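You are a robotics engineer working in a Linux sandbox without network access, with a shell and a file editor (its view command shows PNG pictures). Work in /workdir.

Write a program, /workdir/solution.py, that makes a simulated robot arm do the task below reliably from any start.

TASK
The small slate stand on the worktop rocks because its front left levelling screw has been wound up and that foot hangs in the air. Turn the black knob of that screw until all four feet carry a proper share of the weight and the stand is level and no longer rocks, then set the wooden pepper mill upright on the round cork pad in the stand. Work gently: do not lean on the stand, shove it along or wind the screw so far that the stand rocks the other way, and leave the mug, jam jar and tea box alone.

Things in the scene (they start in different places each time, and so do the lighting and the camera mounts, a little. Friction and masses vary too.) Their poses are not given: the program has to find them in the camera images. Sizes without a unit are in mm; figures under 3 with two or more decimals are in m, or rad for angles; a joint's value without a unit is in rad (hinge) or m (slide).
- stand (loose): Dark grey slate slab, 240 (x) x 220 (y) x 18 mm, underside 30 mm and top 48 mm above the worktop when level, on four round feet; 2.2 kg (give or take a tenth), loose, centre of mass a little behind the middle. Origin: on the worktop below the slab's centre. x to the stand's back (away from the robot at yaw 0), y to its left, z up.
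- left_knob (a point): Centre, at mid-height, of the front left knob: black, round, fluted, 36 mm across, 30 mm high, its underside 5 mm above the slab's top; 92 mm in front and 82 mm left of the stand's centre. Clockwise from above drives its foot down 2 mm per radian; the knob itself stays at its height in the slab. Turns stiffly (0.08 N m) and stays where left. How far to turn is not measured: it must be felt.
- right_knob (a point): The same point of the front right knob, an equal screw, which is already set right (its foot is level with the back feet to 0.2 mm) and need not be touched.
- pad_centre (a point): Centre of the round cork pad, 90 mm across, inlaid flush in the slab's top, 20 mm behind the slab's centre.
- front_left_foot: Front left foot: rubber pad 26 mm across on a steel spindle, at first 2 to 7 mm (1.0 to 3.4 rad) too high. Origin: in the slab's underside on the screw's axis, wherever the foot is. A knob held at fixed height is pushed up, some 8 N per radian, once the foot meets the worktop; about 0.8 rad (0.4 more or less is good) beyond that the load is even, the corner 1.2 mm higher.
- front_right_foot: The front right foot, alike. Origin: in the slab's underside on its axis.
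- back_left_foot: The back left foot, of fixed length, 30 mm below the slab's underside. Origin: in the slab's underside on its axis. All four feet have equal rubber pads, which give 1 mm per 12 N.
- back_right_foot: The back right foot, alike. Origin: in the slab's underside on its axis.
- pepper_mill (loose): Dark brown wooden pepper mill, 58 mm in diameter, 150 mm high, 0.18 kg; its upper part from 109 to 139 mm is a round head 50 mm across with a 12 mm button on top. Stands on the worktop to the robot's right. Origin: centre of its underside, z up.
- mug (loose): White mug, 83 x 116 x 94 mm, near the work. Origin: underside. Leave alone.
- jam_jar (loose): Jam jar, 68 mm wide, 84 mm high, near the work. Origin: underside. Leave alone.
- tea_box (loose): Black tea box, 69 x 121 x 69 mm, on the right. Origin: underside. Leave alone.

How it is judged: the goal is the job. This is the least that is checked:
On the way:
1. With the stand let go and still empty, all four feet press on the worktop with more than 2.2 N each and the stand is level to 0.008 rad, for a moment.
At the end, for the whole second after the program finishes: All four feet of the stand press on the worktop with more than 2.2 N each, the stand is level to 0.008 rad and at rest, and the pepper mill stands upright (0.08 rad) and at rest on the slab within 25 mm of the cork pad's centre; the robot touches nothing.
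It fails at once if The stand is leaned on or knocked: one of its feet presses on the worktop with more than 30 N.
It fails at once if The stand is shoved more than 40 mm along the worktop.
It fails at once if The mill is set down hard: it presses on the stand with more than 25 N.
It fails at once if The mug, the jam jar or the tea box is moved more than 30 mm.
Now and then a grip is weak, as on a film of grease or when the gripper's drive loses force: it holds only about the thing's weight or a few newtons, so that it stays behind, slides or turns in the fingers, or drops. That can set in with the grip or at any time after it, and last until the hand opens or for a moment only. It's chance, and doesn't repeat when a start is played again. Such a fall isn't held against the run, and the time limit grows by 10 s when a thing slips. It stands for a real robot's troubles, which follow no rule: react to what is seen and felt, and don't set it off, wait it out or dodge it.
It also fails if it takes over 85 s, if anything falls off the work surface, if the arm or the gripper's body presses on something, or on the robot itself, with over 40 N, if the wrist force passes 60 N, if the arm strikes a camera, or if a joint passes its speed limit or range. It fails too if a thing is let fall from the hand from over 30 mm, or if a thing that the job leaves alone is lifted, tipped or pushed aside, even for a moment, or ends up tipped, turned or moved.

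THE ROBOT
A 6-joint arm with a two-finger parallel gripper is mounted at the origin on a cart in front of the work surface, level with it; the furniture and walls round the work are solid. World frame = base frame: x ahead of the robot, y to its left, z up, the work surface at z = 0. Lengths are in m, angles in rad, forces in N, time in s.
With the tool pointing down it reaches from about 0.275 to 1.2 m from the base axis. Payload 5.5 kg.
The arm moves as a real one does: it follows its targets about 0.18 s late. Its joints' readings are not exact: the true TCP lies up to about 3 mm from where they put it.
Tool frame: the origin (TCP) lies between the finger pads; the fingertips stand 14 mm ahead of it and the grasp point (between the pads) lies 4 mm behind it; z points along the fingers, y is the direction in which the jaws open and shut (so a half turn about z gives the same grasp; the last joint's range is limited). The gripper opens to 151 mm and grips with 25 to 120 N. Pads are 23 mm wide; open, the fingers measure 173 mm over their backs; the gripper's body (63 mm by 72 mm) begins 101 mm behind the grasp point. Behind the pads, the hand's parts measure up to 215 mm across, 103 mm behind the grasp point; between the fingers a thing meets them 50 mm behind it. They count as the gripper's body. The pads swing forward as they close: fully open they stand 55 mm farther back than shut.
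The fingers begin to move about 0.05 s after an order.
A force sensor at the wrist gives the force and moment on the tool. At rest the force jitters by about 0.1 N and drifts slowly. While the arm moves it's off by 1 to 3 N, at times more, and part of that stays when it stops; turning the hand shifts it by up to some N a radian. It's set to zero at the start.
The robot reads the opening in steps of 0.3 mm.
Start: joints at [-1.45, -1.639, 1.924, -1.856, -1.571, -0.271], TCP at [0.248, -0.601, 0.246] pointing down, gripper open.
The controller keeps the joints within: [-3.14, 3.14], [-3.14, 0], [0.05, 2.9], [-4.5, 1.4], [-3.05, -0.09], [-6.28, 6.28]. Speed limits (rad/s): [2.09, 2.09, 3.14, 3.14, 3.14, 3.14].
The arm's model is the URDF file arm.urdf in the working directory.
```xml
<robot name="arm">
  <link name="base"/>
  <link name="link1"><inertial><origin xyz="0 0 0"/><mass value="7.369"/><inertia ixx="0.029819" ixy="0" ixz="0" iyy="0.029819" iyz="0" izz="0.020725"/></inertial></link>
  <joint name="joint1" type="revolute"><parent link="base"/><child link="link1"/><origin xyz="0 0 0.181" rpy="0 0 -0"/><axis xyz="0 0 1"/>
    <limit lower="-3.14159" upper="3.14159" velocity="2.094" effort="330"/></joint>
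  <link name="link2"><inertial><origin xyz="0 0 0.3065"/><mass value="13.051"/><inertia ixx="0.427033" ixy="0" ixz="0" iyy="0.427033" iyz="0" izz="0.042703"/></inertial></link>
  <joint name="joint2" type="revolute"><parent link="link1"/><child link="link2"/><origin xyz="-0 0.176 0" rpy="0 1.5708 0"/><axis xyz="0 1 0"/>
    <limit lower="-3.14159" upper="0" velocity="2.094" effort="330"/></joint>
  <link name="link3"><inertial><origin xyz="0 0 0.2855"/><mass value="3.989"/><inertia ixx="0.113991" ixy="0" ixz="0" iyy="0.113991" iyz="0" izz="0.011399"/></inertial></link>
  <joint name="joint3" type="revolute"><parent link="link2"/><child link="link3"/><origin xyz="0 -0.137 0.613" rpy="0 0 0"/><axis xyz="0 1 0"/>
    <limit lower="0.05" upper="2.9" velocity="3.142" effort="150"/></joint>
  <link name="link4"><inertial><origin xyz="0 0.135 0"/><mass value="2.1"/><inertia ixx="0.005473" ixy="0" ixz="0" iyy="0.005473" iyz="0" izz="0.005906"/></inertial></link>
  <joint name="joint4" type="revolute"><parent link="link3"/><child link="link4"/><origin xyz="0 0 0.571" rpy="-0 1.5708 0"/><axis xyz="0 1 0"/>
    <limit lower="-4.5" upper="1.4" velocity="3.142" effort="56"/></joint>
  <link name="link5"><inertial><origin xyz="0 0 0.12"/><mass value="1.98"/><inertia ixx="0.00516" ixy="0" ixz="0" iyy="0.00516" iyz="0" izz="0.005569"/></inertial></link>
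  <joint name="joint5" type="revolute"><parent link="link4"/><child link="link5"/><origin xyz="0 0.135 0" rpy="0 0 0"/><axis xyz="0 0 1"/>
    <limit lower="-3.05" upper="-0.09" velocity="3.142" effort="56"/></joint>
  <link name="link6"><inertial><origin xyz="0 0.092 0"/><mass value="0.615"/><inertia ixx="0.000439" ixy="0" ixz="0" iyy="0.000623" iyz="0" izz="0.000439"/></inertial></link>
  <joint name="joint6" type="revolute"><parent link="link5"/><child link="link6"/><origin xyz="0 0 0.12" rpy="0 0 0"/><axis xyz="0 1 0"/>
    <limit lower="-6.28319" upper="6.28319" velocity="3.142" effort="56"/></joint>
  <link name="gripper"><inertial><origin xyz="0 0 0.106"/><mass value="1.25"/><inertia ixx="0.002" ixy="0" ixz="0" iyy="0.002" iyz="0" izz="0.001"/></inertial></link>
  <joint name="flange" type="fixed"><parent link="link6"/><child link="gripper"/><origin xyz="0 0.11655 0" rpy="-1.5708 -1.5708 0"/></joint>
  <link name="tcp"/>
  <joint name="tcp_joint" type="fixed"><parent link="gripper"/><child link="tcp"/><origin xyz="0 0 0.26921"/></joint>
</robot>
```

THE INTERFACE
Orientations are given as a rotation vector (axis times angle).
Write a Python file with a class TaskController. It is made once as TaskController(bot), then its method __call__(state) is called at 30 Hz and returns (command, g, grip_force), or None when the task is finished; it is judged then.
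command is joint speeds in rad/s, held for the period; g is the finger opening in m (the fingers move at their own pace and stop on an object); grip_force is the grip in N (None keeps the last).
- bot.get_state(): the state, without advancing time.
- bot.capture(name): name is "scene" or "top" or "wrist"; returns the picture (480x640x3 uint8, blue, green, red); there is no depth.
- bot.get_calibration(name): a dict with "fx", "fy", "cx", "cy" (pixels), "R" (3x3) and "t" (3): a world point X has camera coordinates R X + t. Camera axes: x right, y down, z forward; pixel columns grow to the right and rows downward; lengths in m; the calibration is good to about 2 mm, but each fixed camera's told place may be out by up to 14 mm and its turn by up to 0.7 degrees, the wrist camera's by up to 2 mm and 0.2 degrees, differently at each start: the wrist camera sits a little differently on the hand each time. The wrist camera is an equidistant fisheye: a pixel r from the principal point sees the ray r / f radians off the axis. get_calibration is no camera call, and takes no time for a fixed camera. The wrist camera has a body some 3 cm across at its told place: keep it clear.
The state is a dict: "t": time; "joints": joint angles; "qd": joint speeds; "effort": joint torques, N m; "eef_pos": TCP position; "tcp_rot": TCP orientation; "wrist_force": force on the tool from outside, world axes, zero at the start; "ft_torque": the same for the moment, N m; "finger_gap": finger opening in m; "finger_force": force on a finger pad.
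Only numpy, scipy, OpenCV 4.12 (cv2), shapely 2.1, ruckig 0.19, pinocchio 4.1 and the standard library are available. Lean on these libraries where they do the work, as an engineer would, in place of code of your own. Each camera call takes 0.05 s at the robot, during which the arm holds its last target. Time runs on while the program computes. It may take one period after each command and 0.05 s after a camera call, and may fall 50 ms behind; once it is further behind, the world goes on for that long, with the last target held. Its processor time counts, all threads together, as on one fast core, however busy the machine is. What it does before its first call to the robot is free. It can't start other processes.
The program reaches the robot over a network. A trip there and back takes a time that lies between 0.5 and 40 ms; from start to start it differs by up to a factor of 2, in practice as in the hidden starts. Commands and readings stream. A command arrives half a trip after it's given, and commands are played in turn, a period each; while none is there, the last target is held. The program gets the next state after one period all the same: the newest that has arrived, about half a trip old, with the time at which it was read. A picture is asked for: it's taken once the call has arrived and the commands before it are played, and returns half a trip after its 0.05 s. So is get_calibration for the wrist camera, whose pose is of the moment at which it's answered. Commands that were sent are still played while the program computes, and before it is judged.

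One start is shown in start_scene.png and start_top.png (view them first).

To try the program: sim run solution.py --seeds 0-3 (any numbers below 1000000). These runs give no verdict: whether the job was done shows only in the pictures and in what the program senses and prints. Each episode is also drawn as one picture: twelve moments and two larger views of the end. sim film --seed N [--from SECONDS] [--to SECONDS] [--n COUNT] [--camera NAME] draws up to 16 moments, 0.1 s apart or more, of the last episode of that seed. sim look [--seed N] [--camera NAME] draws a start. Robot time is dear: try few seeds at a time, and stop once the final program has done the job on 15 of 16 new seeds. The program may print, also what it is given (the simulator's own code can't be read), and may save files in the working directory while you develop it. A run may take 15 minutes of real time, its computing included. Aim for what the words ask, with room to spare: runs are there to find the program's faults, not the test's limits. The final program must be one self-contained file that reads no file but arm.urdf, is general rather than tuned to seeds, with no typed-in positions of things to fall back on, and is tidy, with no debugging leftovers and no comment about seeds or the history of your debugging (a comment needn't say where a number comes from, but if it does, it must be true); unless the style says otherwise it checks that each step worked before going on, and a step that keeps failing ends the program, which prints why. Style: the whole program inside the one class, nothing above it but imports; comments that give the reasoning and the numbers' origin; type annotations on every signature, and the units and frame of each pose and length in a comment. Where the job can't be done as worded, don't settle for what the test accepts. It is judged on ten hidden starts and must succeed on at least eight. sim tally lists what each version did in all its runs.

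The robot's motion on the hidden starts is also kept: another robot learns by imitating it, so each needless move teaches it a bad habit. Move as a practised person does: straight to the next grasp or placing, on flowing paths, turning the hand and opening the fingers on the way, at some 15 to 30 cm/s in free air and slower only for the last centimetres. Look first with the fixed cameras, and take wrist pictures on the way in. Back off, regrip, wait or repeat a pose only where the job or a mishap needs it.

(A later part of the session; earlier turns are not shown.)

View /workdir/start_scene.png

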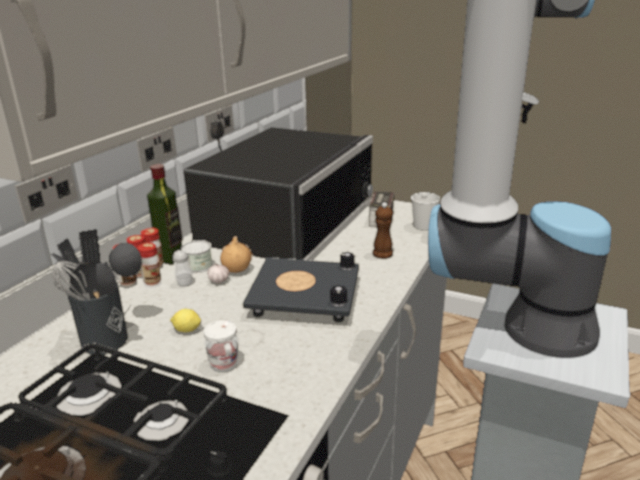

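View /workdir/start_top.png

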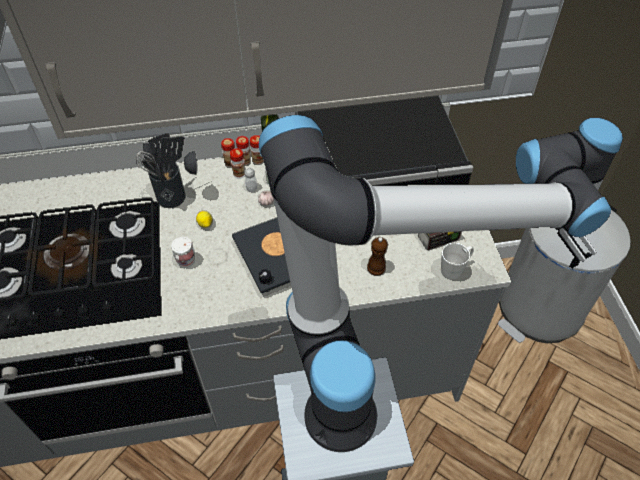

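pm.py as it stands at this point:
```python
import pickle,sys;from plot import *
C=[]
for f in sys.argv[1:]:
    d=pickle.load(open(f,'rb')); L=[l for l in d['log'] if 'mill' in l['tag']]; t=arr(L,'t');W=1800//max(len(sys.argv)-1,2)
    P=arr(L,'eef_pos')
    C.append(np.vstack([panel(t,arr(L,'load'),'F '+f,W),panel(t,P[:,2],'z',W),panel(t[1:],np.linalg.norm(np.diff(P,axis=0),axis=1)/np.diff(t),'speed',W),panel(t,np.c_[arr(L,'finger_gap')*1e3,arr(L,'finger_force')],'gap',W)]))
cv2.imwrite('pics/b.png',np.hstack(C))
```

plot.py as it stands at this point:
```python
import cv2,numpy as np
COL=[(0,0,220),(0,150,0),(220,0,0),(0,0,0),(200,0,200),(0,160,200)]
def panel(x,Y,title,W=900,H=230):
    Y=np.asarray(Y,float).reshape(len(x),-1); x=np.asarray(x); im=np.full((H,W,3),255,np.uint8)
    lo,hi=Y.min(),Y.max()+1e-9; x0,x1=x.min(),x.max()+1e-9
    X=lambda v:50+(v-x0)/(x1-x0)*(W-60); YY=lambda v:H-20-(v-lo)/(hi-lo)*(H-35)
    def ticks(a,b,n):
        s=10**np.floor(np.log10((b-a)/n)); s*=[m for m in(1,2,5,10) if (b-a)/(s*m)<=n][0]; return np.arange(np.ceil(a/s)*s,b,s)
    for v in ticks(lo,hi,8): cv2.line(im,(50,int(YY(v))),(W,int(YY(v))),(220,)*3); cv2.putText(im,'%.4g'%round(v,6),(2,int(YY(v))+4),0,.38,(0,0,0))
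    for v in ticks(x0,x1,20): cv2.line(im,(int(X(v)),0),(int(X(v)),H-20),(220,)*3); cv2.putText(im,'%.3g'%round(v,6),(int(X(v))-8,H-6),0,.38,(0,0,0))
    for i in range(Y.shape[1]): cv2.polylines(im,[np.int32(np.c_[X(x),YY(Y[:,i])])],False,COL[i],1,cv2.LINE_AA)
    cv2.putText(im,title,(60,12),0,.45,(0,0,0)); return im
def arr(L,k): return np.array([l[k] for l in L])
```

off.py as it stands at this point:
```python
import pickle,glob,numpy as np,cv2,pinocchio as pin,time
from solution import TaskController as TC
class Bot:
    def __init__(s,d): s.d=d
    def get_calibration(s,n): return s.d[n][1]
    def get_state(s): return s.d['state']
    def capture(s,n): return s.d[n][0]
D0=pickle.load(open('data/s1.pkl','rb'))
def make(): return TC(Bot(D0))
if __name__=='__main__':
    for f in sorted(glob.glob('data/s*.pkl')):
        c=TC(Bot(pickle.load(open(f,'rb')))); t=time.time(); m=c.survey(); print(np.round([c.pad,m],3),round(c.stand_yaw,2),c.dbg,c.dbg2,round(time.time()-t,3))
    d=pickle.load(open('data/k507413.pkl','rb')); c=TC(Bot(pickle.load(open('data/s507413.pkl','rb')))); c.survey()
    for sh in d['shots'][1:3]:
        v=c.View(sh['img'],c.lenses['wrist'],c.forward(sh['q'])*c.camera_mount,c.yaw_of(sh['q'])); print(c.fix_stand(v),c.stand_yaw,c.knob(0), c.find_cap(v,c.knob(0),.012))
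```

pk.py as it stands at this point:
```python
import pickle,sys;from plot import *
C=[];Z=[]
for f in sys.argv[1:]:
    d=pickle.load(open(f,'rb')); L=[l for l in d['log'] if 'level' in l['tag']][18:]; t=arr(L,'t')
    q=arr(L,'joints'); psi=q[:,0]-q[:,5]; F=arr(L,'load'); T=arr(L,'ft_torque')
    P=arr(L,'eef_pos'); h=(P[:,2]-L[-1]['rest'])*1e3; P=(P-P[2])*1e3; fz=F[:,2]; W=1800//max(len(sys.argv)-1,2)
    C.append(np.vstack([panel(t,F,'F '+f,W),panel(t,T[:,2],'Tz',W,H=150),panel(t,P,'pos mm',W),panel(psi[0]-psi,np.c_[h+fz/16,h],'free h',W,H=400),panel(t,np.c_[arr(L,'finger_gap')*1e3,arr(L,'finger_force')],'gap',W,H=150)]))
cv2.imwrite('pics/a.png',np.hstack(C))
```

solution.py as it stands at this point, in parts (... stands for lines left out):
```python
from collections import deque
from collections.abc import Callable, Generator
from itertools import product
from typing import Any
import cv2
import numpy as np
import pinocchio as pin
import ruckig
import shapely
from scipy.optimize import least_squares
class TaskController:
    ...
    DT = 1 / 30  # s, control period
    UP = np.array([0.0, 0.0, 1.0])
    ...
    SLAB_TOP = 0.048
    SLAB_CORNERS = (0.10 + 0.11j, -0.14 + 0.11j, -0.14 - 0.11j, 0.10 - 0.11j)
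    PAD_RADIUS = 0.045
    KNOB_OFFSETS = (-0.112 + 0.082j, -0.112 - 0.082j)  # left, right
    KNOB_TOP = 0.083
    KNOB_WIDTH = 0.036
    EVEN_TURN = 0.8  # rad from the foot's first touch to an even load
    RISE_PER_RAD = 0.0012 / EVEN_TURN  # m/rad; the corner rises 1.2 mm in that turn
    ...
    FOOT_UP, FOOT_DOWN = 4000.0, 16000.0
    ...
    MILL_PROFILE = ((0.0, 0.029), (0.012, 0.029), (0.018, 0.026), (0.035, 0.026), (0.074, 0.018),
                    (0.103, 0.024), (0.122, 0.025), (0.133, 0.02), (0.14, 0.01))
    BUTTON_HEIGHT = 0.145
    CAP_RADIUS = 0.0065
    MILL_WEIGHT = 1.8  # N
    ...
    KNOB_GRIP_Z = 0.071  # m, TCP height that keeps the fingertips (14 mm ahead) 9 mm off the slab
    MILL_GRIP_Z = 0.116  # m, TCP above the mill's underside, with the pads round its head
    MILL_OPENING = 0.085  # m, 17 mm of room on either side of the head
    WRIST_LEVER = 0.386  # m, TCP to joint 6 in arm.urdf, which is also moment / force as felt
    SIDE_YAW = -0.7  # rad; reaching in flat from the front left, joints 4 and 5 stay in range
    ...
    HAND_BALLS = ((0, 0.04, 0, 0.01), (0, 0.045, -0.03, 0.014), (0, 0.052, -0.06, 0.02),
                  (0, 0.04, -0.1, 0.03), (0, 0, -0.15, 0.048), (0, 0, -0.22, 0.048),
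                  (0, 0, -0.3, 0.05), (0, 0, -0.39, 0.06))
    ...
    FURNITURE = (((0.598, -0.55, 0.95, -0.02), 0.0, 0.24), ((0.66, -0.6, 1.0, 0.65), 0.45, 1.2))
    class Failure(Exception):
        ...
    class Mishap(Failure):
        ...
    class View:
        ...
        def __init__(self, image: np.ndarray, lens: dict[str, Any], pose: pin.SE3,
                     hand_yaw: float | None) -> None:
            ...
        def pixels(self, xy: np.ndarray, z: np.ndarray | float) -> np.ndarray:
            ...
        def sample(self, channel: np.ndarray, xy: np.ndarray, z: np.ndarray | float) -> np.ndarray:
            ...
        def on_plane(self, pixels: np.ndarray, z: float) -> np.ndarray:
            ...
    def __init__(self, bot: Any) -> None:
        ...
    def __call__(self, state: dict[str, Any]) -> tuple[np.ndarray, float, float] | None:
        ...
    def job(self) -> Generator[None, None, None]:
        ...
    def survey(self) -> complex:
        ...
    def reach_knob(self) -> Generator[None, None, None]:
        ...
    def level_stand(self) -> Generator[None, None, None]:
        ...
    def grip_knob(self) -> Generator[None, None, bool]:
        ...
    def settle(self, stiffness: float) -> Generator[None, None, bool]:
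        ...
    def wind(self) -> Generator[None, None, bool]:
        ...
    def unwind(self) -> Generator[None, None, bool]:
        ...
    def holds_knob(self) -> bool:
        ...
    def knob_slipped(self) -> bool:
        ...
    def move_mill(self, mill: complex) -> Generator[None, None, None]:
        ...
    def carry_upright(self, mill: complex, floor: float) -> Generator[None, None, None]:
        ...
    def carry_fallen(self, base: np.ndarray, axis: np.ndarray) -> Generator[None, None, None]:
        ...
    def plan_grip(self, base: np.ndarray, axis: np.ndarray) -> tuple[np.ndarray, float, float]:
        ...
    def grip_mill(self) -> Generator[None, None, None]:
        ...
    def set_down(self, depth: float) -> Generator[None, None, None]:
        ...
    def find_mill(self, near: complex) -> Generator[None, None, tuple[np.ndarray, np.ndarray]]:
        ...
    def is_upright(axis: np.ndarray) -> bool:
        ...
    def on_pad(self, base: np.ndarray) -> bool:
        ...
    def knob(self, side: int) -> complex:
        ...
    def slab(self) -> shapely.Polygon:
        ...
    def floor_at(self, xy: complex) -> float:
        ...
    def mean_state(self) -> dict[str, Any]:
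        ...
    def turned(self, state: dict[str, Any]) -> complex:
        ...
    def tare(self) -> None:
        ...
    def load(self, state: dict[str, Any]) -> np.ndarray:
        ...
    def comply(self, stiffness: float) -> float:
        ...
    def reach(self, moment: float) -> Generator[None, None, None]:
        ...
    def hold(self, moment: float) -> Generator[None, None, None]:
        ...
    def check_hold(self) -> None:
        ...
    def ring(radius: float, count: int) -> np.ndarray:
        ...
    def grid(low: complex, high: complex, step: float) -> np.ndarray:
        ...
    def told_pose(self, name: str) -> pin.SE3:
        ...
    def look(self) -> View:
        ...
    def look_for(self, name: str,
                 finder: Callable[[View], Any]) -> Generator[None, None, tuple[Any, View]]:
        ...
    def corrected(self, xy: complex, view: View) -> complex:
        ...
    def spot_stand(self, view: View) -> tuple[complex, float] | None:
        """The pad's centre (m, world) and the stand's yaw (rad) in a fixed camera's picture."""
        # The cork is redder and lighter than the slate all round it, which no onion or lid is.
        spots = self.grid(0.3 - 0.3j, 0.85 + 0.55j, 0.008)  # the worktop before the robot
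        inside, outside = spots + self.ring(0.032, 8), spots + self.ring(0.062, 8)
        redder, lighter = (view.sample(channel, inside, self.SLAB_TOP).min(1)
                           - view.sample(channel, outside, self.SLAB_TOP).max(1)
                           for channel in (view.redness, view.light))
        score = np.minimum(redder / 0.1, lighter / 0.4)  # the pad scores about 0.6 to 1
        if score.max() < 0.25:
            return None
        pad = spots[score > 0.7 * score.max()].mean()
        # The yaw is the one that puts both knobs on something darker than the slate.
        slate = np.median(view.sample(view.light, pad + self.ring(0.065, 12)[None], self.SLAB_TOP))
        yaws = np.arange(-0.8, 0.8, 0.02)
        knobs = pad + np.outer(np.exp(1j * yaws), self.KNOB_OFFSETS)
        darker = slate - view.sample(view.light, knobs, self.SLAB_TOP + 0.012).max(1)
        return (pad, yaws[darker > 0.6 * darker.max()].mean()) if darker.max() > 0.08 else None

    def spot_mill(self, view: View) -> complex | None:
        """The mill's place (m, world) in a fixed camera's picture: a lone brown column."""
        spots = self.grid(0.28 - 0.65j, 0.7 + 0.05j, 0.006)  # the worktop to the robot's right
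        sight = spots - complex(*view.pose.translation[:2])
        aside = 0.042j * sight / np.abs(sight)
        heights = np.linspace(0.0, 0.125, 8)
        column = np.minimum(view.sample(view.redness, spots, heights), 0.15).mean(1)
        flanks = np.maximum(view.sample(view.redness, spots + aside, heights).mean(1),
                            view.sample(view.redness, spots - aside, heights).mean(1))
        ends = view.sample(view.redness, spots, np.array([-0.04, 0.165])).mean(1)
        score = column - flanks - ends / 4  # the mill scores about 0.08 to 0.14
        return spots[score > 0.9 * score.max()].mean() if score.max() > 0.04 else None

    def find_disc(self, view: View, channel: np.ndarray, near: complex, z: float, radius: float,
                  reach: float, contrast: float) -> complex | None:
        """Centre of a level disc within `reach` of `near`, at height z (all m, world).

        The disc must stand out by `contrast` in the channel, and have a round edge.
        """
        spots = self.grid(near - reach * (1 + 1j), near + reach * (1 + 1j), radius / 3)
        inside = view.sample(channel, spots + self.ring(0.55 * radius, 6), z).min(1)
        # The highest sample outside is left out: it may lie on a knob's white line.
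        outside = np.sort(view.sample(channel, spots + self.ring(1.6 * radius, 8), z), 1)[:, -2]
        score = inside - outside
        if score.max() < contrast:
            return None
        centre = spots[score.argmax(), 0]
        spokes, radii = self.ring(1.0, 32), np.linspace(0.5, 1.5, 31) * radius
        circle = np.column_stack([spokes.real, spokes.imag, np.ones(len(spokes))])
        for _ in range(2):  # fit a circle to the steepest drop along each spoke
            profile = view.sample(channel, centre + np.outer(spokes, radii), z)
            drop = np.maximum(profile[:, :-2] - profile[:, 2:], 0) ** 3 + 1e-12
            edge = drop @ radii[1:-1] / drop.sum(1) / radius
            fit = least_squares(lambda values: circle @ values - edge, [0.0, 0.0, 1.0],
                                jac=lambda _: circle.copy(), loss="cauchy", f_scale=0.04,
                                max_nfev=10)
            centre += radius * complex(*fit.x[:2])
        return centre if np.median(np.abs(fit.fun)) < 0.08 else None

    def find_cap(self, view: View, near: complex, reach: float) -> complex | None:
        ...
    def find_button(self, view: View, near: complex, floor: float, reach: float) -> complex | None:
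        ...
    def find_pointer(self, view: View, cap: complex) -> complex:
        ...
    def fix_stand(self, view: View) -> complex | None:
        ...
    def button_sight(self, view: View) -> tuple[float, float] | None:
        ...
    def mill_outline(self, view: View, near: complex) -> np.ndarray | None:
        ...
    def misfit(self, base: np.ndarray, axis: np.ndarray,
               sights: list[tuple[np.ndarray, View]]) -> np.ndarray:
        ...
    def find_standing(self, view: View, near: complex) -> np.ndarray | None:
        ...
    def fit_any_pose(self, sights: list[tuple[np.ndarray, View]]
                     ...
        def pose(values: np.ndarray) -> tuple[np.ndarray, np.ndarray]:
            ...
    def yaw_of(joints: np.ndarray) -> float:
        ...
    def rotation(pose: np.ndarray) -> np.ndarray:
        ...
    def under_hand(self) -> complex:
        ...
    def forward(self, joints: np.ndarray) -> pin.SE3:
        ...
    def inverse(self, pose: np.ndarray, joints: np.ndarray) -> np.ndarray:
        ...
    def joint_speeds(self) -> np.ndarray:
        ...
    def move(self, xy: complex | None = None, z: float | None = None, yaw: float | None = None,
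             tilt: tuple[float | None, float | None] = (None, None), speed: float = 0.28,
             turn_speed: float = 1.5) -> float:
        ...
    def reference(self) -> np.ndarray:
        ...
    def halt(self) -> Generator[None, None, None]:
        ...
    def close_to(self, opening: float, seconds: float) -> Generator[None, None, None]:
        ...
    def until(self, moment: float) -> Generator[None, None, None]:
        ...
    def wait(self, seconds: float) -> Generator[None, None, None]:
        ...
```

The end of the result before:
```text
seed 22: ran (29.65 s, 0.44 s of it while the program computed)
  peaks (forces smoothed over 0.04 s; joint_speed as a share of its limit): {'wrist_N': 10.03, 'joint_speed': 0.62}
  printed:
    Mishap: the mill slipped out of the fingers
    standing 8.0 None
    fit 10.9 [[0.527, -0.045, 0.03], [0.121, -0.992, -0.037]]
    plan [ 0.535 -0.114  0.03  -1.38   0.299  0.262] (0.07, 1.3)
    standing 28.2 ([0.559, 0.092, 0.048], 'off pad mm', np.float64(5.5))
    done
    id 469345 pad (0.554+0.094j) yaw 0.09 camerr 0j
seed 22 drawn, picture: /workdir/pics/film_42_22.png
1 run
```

```bash
cd /workdir; cat > chk.txt <<'E'
class TaskController(Logged):
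    PREFIX='c'; t0=None
    def level_stand(s):
        yield from Base.level_stand(s)
        s.opening=.055; yield from s.wait(.3); yield from s.until(s.move(z=s.KNOB_GRIP_Z,yaw=-1.5))
        yield from s.grip_knob(); s.y0=s.goal[3]; R=[]
        for sg,n in((-1,62),(1,118),(-1,56)):
            for i in range(n):
                s.goal[3]+=sg*.7*s.DT; h=s.comply(16000)-s.rest_height; R.append((s.y0-s.yaw_of(s.state['joints']),h*1e3,s.load(s.state)[2])); yield
        np.save(f"/workdir/data/map{int(abs(s.lenses['scene']['t'][0])*1e6)}.npy",R)
    def set_down(s,d):
        print('sag',round(d-.01,4),'from',round(s.goal[2],4)); yield from Base.set_down(s,d); print('landed at',round(s.goal[2],4))
    def __call__(s,st):
        if s.t0 is None and 'hold' in s.where(): s.t0=st['t']
        if s.t0 and st['t']<s.t0+.6: st=dict(st,finger_force=28.)
        r=Logged.__call__(s,st)
        if r and s.t0 and st['t']<s.t0+.28: return r[0],.051,r[2]
        return r
E
cat solution.py harness.txt chk.txt > dev.py; sim run dev.py --seeds 40,41 | grep -v drawn; python pm.py data/c*.pkl; python -c "
from plot import *;import glob
a=np.hstack([np.vstack([panel(R[:,0],R[:,1]-1.35*R[:,0],'rise - 1.35*angle',H=350),panel(R[:,0],R[:,2],'Fz')]) for R in map(np.load,sorted(glob.glob('data/map*.npy')))]); cv2.imwrite('pics/b.png',np.vstack([a,cv2.imread('pics/b.png')]))"
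```

View /workdir/pics/b.png

```text
seed 40: ran (32.03 s, 0.07 s of it while the program computed)
  peaks (forces smoothed over 0.04 s; joint_speed as a share of its limit): {'wrist_N': 7.61, 'joint_speed': 0.46}
  printed:
    wind True t 9.9 [0.97 0.82 0.76]
    MISS the mill 22.4
    sag 0.0128 from 0.1824
    landed at 0.1752
    standing 30.6 ([0.576, 0.143, 0.048], 'off pad mm', np.float64(2.3))
    id 487725 pad (0.577+0.145j) yaw -0.26 camerr (1.36+1.05j)
seed 41: ran (30.51 s, 0.05 s of it while the program computed)
  peaks (forces smoothed over 0.04 s; joint_speed as a share of its limit): {'wrist_N': 6.05, 'joint_speed': 0.46}
  printed:
    wind True t 9.0 [0.51 0.82 0.8 ]
    sag 0.0109 from 0.1801
    landed at 0.1749
    standing 29.1 ([0.586, 0.161, 0.048], 'off pad mm', np.float64(2.5))
    id 465478 pad (0.588+0.161j) yaw 0.2 camerr (2.1-0.46j)
2 run
```

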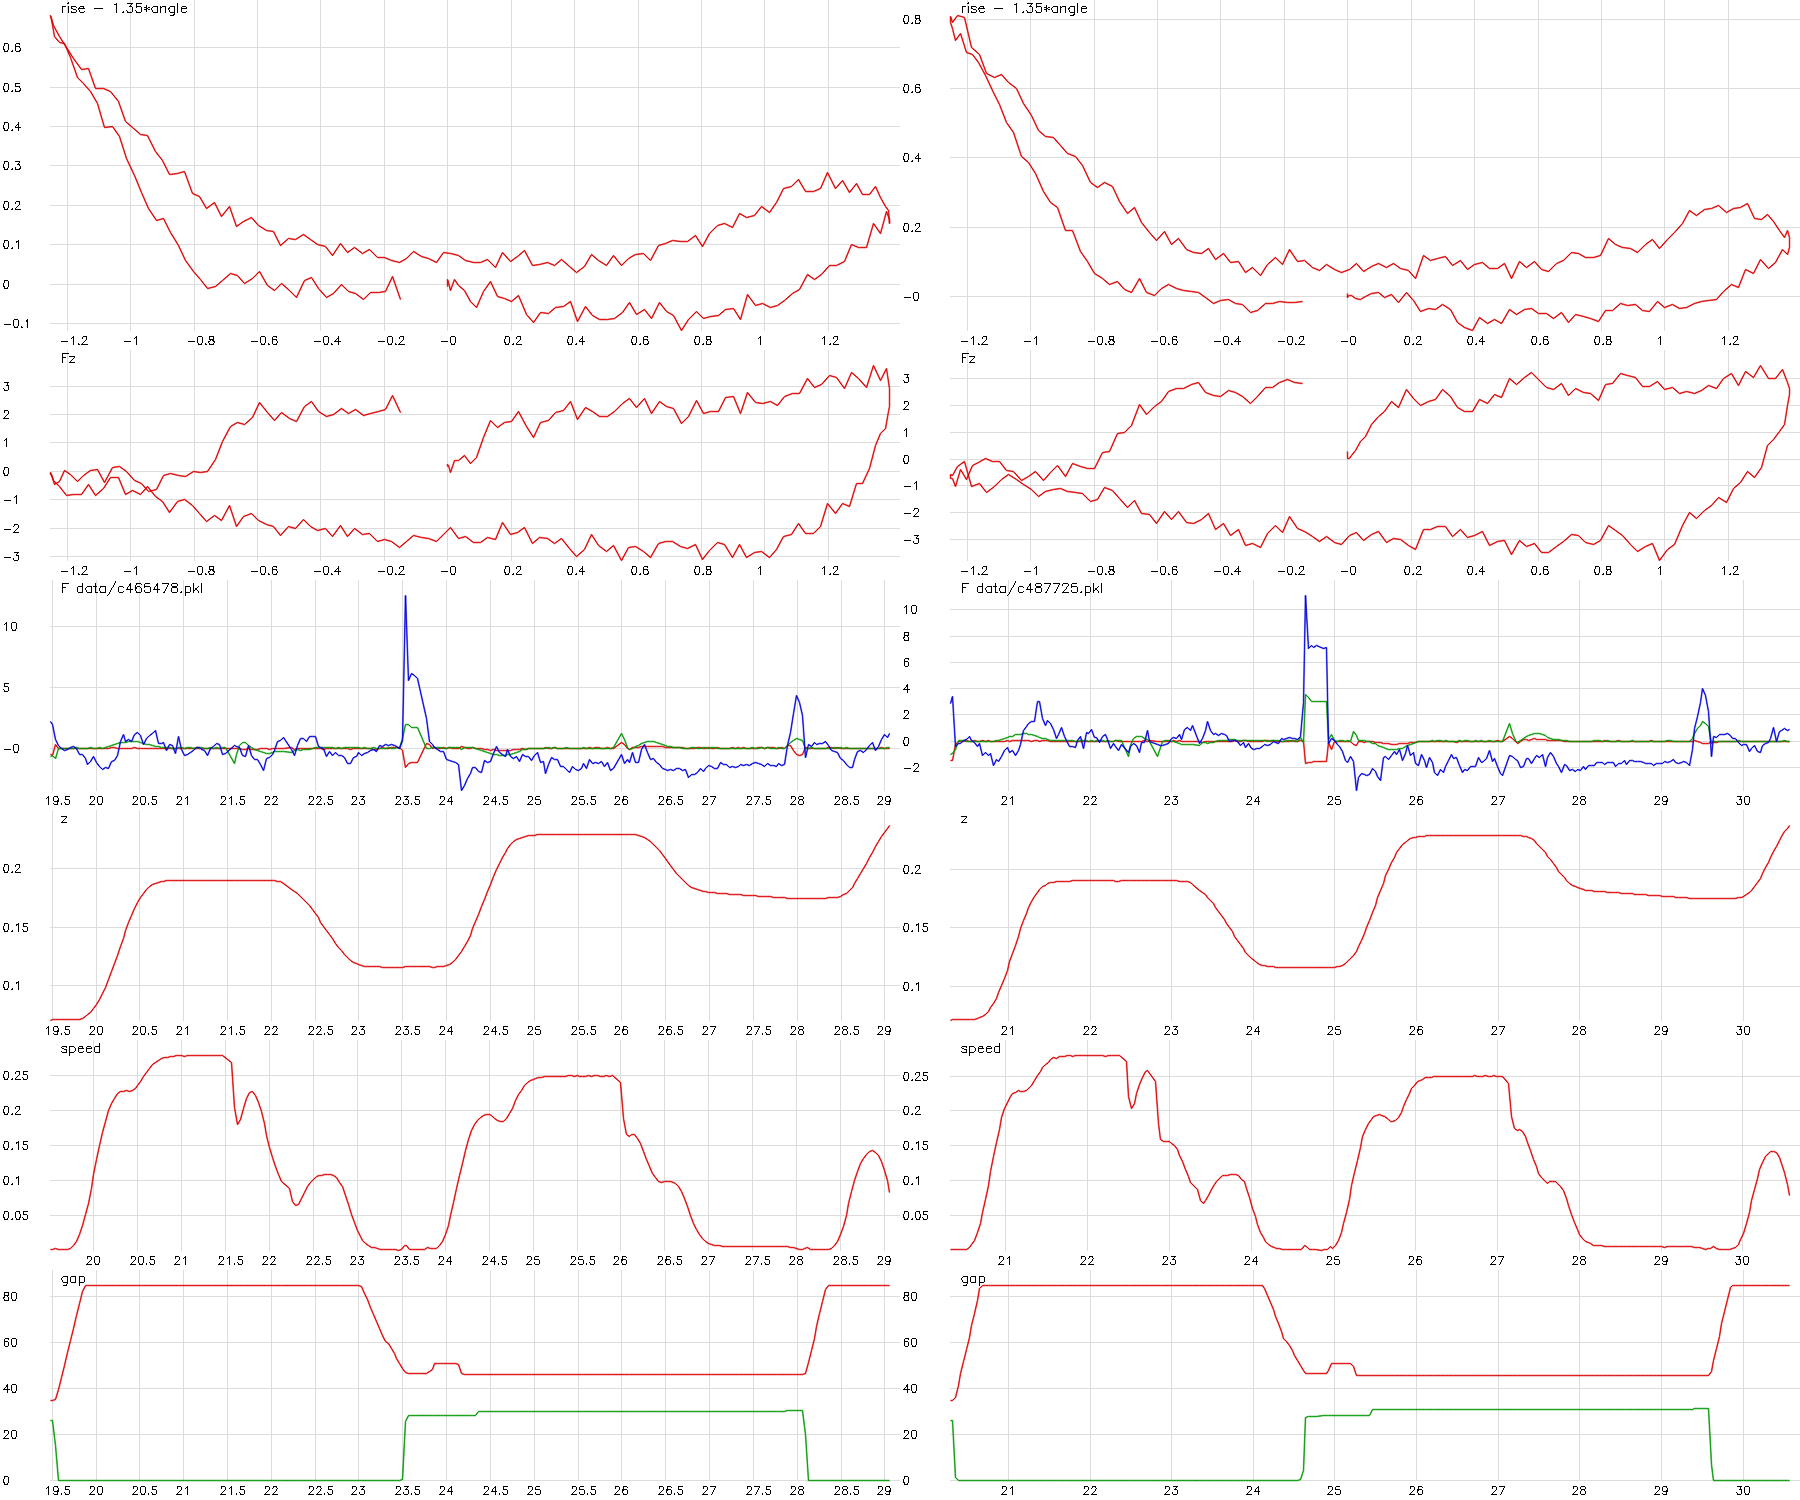

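```bash
cd /workdir; cat > v9.py <<'E'
import re,glob,pickle,numpy as np,cv2,pinocchio as pin,sys
src=open('solution.py').read().replace("        if score.max() < contrast:\n            return None\n","        self.m=[score.max(),9]\n        if score.max() < contrast:\n            return None\n").replace("        return centre if np.median","        self.m[1]=np.median(np.abs(fit.fun))\n        return centre if np.median").replace("        if score.max() < 0.25:","        self.a=score.max()\n        if score.max() < 0.25:").replace("        return (pad, yaws[","        self.b=darker.max()\n        return (pad, yaws[").replace("        return spots[score > 0.9","        self.c=score.max()\n        return spots[score > 0.9")
ns={}; exec(src,ns); from off import Bot,D0
c=ns['TaskController'](Bot(D0)); ims=[]
for f in sorted(glob.glob('data/[rcg]*.pkl')):
    d=pickle.load(open(f,'rb')); c.lenses=d['lenses']; v=c.View(d['shots'][0]['img'],c.lenses['scene'],c.told_pose('scene'),None)
    c.pad,c.stand_yaw=c.spot_stand(v); mill=c.spot_mill(v); o=f'{f[5:12]} sc {c.a:.2f} {c.b:.2f} {c.c:.2f} dyaw {c.stand_yaw-d["stand_yaw"]:.2f} dpad {abs(c.pad-d["pad"])*1e3:.0f}|'
    V=[(c.View(s['img'],c.lenses['wrist'],pin.SE3(s['pose']),s['yaw']),s['tag']) for s in d['shots'] if 'pose' in s]
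    c.find_disc(V[0][0],V[0][0].redness,c.pad,.048,.045,.07,0); o+=' pad %.2f %.3f'%tuple(c.m); c.fix_stand(V[0][0]); o+=' cap %.2f %.3f'%tuple(c.m)
    for v,t in V[1:3]: c.find_cap(v,c.knob(0),.012); o+=' %.2f %.3f'%tuple(c.m)
    o+='| btn'; M=[v for v,t in V if 'carry_upright/look_for' in t]
    for v in M[:2]:
        b=c.find_button(v,mill,0,.07); o+=' %.2f %.3f'%tuple(c.m)
        if b is None: ims.append(v.image)
    if M: o+=' dm %.0f'%(abs(b-mill)*1e3)
    print(o)
if ims: cv2.imwrite('pics/a.png',np.hstack(ims))
E
python v9.py
```

View /workdir/pics/a.png

```text
c465478 sc 0.83 0.99 0.07 dyaw -0.00 dpad 16| pad 0.14 0.003 cap 1.54 0.019 1.38 0.007 1.49 0.010| btn 0.22 0.029 0.16 0.022 dm 22
c487725 sc 0.98 0.98 0.14 dyaw -0.00 dpad 11| pad 0.11 0.009 cap 0.94 0.069 0.73 0.007 1.45 0.010| btn 0.22 0.086 0.19 0.078 dm 21
g458031 sc 0.81 0.28 0.08 dyaw 0.00 dpad 20| pad 0.14 0.005 cap 1.49 0.043 1.69 0.006 1.62 0.007| btn
g480600 sc 0.69 0.37 0.07 dyaw 0.02 dpad 12| pad 0.14 0.004 cap 1.65 0.022 1.42 0.005 1.58 0.014| btn
g497864 sc 0.65 0.28 0.07 dyaw 0.02 dpad 17| pad 0.12 0.004 cap 0.49 0.037 1.50 0.005 1.21 0.012| btn
r447116 sc 0.91 0.85 0.13 dyaw 0.00 dpad 29| pad 0.13 0.004 cap 1.28 0.025 1.31 0.008 0.96 0.013| btn 0.19 0.047 0.17 0.029 dm 40
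r458031 sc 0.81 0.28 0.08 dyaw 0.00 dpad 20| pad 0.14 0.005 cap 1.49 0.043 1.68 0.007 1.62 0.007| btn 0.22 0.039 0.21 0.005 dm 23
r470968 sc 0.82 0.92 0.14 dyaw 0.02 dpad 5| pad 0.15 0.013 cap 1.14 0.057 0.07 9.000 1.80 0.010| btn 0.17 0.121 0.21 0.069 dm 8
Traceback (most recent call last):
  File "/workdir/v9.py", line 15, in <module>
    if M: o+=' dm %.0f'%(abs(b-mill)*1e3)
                             ~^~~~~
TypeError: unsupported operand type(s) for -: 'NoneType' and 'complex'
```

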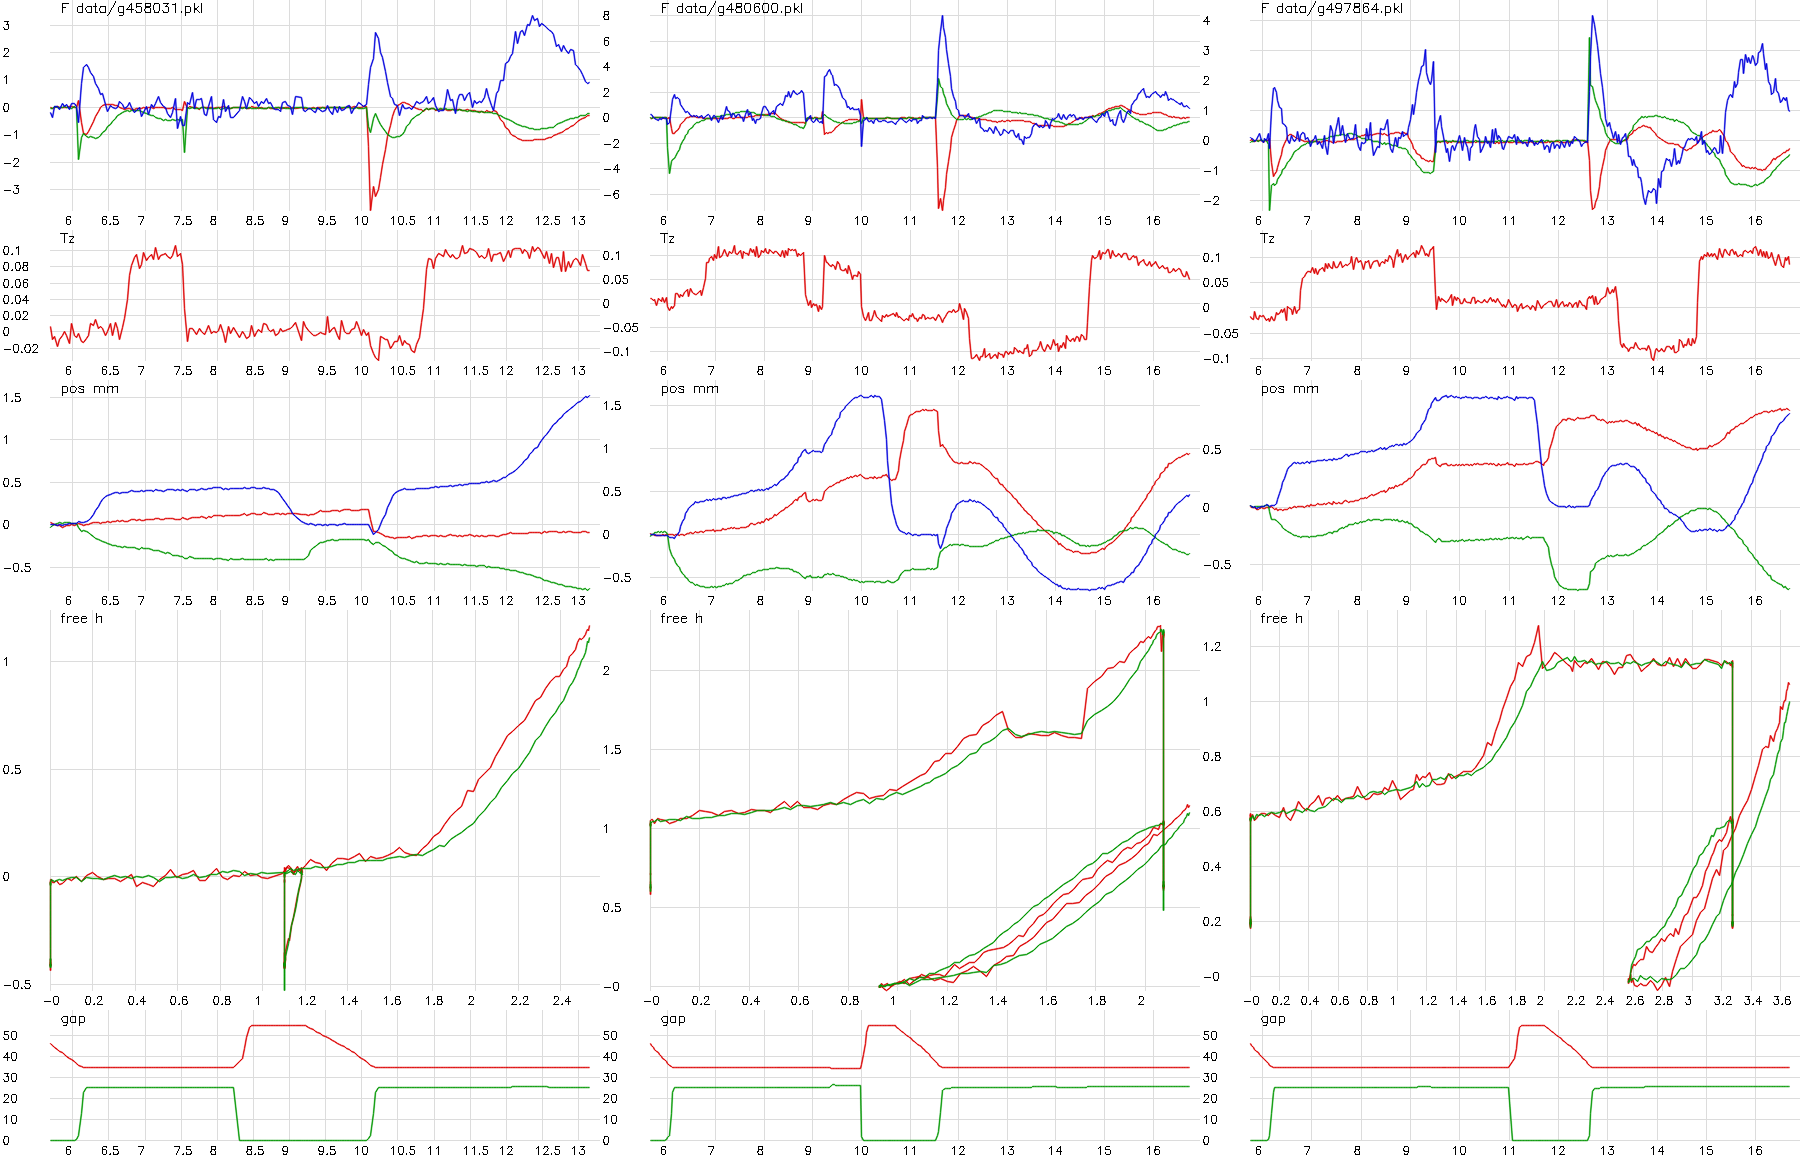

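```bash
cd /workdir; sed -i "s/    if M: o+=/    if M and b is not None: o+=/; s/c.fix_stand(V\[0\]\[0\]);/ims+=[V[0][0].image]*(c.fix_stand(V[0][0]) is None);/" v9.py; python v9.py; python - <<'E'
import cv2,numpy as np
a=cv2.imread('pics/a.png'); n=a.shape[1]//640; I=[a[:,i*640:i*640+640] for i in range(n)]+[a[:,:640]*0]*3
cv2.imwrite('pics/a.png',np.vstack([np.hstack(I[i:i+3]) for i in range(0,n,3)]))
E
```

View /workdir/pics/a.png

```text
c465478 sc 0.83 0.99 0.07 dyaw -0.00 dpad 16| pad 0.14 0.003 cap 1.54 0.019 1.38 0.007 1.49 0.010| btn 0.22 0.029 0.16 0.022 dm 22
c487725 sc 0.98 0.98 0.14 dyaw -0.00 dpad 11| pad 0.11 0.009 cap 0.94 0.069 0.73 0.007 1.45 0.010| btn 0.22 0.086 0.19 0.078 dm 21
g458031 sc 0.81 0.28 0.08 dyaw 0.00 dpad 20| pad 0.14 0.005 cap 1.49 0.043 1.69 0.006 1.62 0.007| btn
g480600 sc 0.69 0.37 0.07 dyaw 0.02 dpad 12| pad 0.14 0.004 cap 1.65 0.022 1.42 0.005 1.58 0.014| btn
g497864 sc 0.65 0.28 0.07 dyaw 0.02 dpad 17| pad 0.12 0.004 cap 0.49 0.037 1.50 0.005 1.21 0.012| btn
r447116 sc 0.91 0.85 0.13 dyaw 0.00 dpad 29| pad 0.13 0.004 cap 1.28 0.025 1.31 0.008 0.96 0.013| btn 0.19 0.047 0.17 0.029 dm 40
r458031 sc 0.81 0.28 0.08 dyaw 0.00 dpad 20| pad 0.14 0.005 cap 1.49 0.043 1.68 0.007 1.62 0.007| btn 0.22 0.039 0.21 0.005 dm 23
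r470968 sc 0.82 0.92 0.14 dyaw 0.02 dpad 5| pad 0.15 0.013 cap 1.14 0.057 0.07 9.000 1.80 0.010| btn 0.17 0.121 0.21 0.069 dm 8
r473000 sc 0.84 1.22 0.15 dyaw 0.00 dpad 14| pad 0.09 0.015 cap 1.42 0.054 1.04 0.011 1.58 0.011| btn 0.17 0.071 0.20 0.093
r480600 sc 0.69 0.37 0.07 dyaw 0.02 dpad 12| pad 0.14 0.004 cap 1.65 0.022 1.43 0.006 1.59 0.012| btn 0.23 0.036 0.17 0.018 dm 27
r497864 sc 0.65 0.28 0.07 dyaw 0.02 dpad 17| pad 0.12 0.004 cap 0.49 0.037 1.50 0.007 1.21 0.013| btn 0.24 0.037 0.21 0.020 dm 29
```

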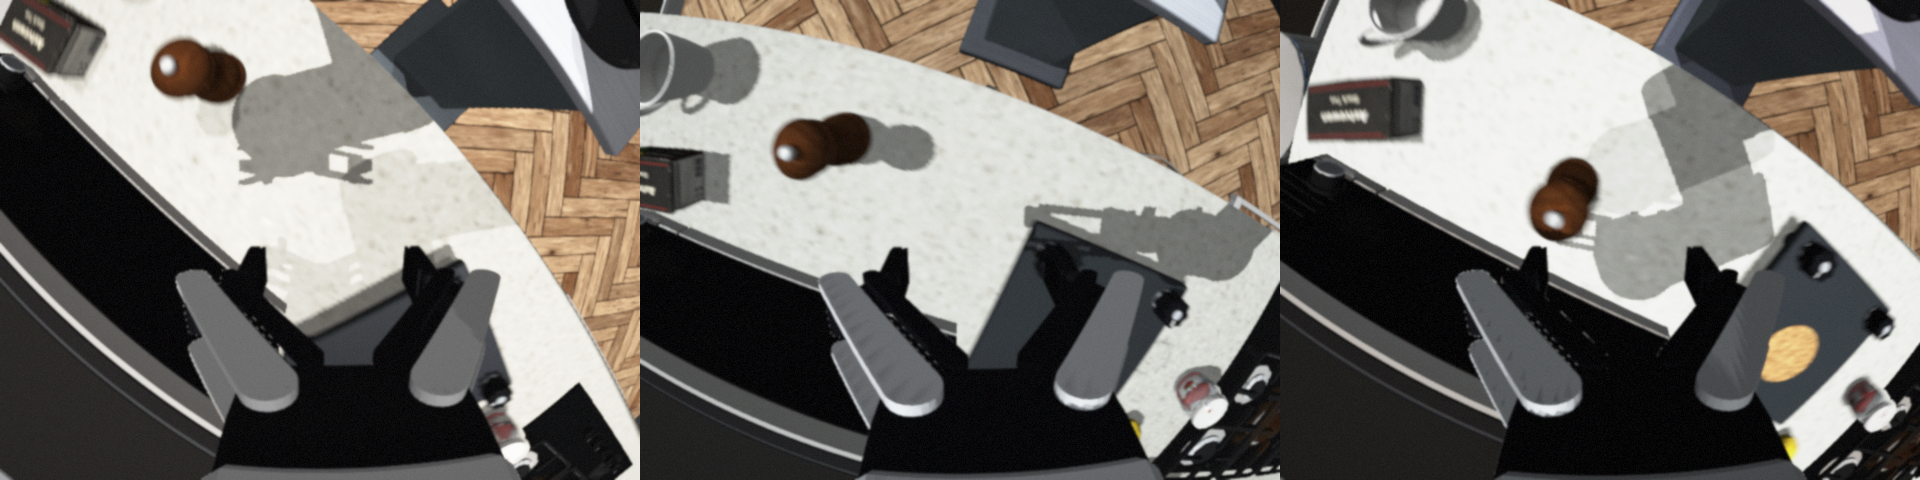

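```bash
cd /workdir; python - <<'E'
t=open('solution.py').read()
a="        return centre if np.median(np.abs(fit.fun)) < 0.08 else None"
assert a in t
t=t.replace(a,"        # Motion blur and a slanting view bend a true edge by up to an eighth of the radius.\n        return centre if np.median(np.abs(fit.fun)) < 0.2 else None")
open('solution.py','w').write(t)
import pickle,cv2,numpy as np
d=pickle.load(open('data/r470968.pkl','rb')); print([(round(s['t'],2),s['tag']) for s in d['shots'][:6]]); cv2.imwrite('pics/a.png',np.hstack([s['img'] for s in d['shots'][1:4]]))
E
awk 'length>100{print FNR": "length}' solution.py
```

View /workdir/pics/a.png

```text
[(0.0, ''), (2.92, 'reach_knob/look_for'), (3.31, 'reach_knob/look_for'), (3.7, 'reach_knob/look_for'), (3.88, 'reach_knob/look_for'), (5.11, 'reach_knob/look_for')]
170: 101
470: 102
526: 101
804: 103
```

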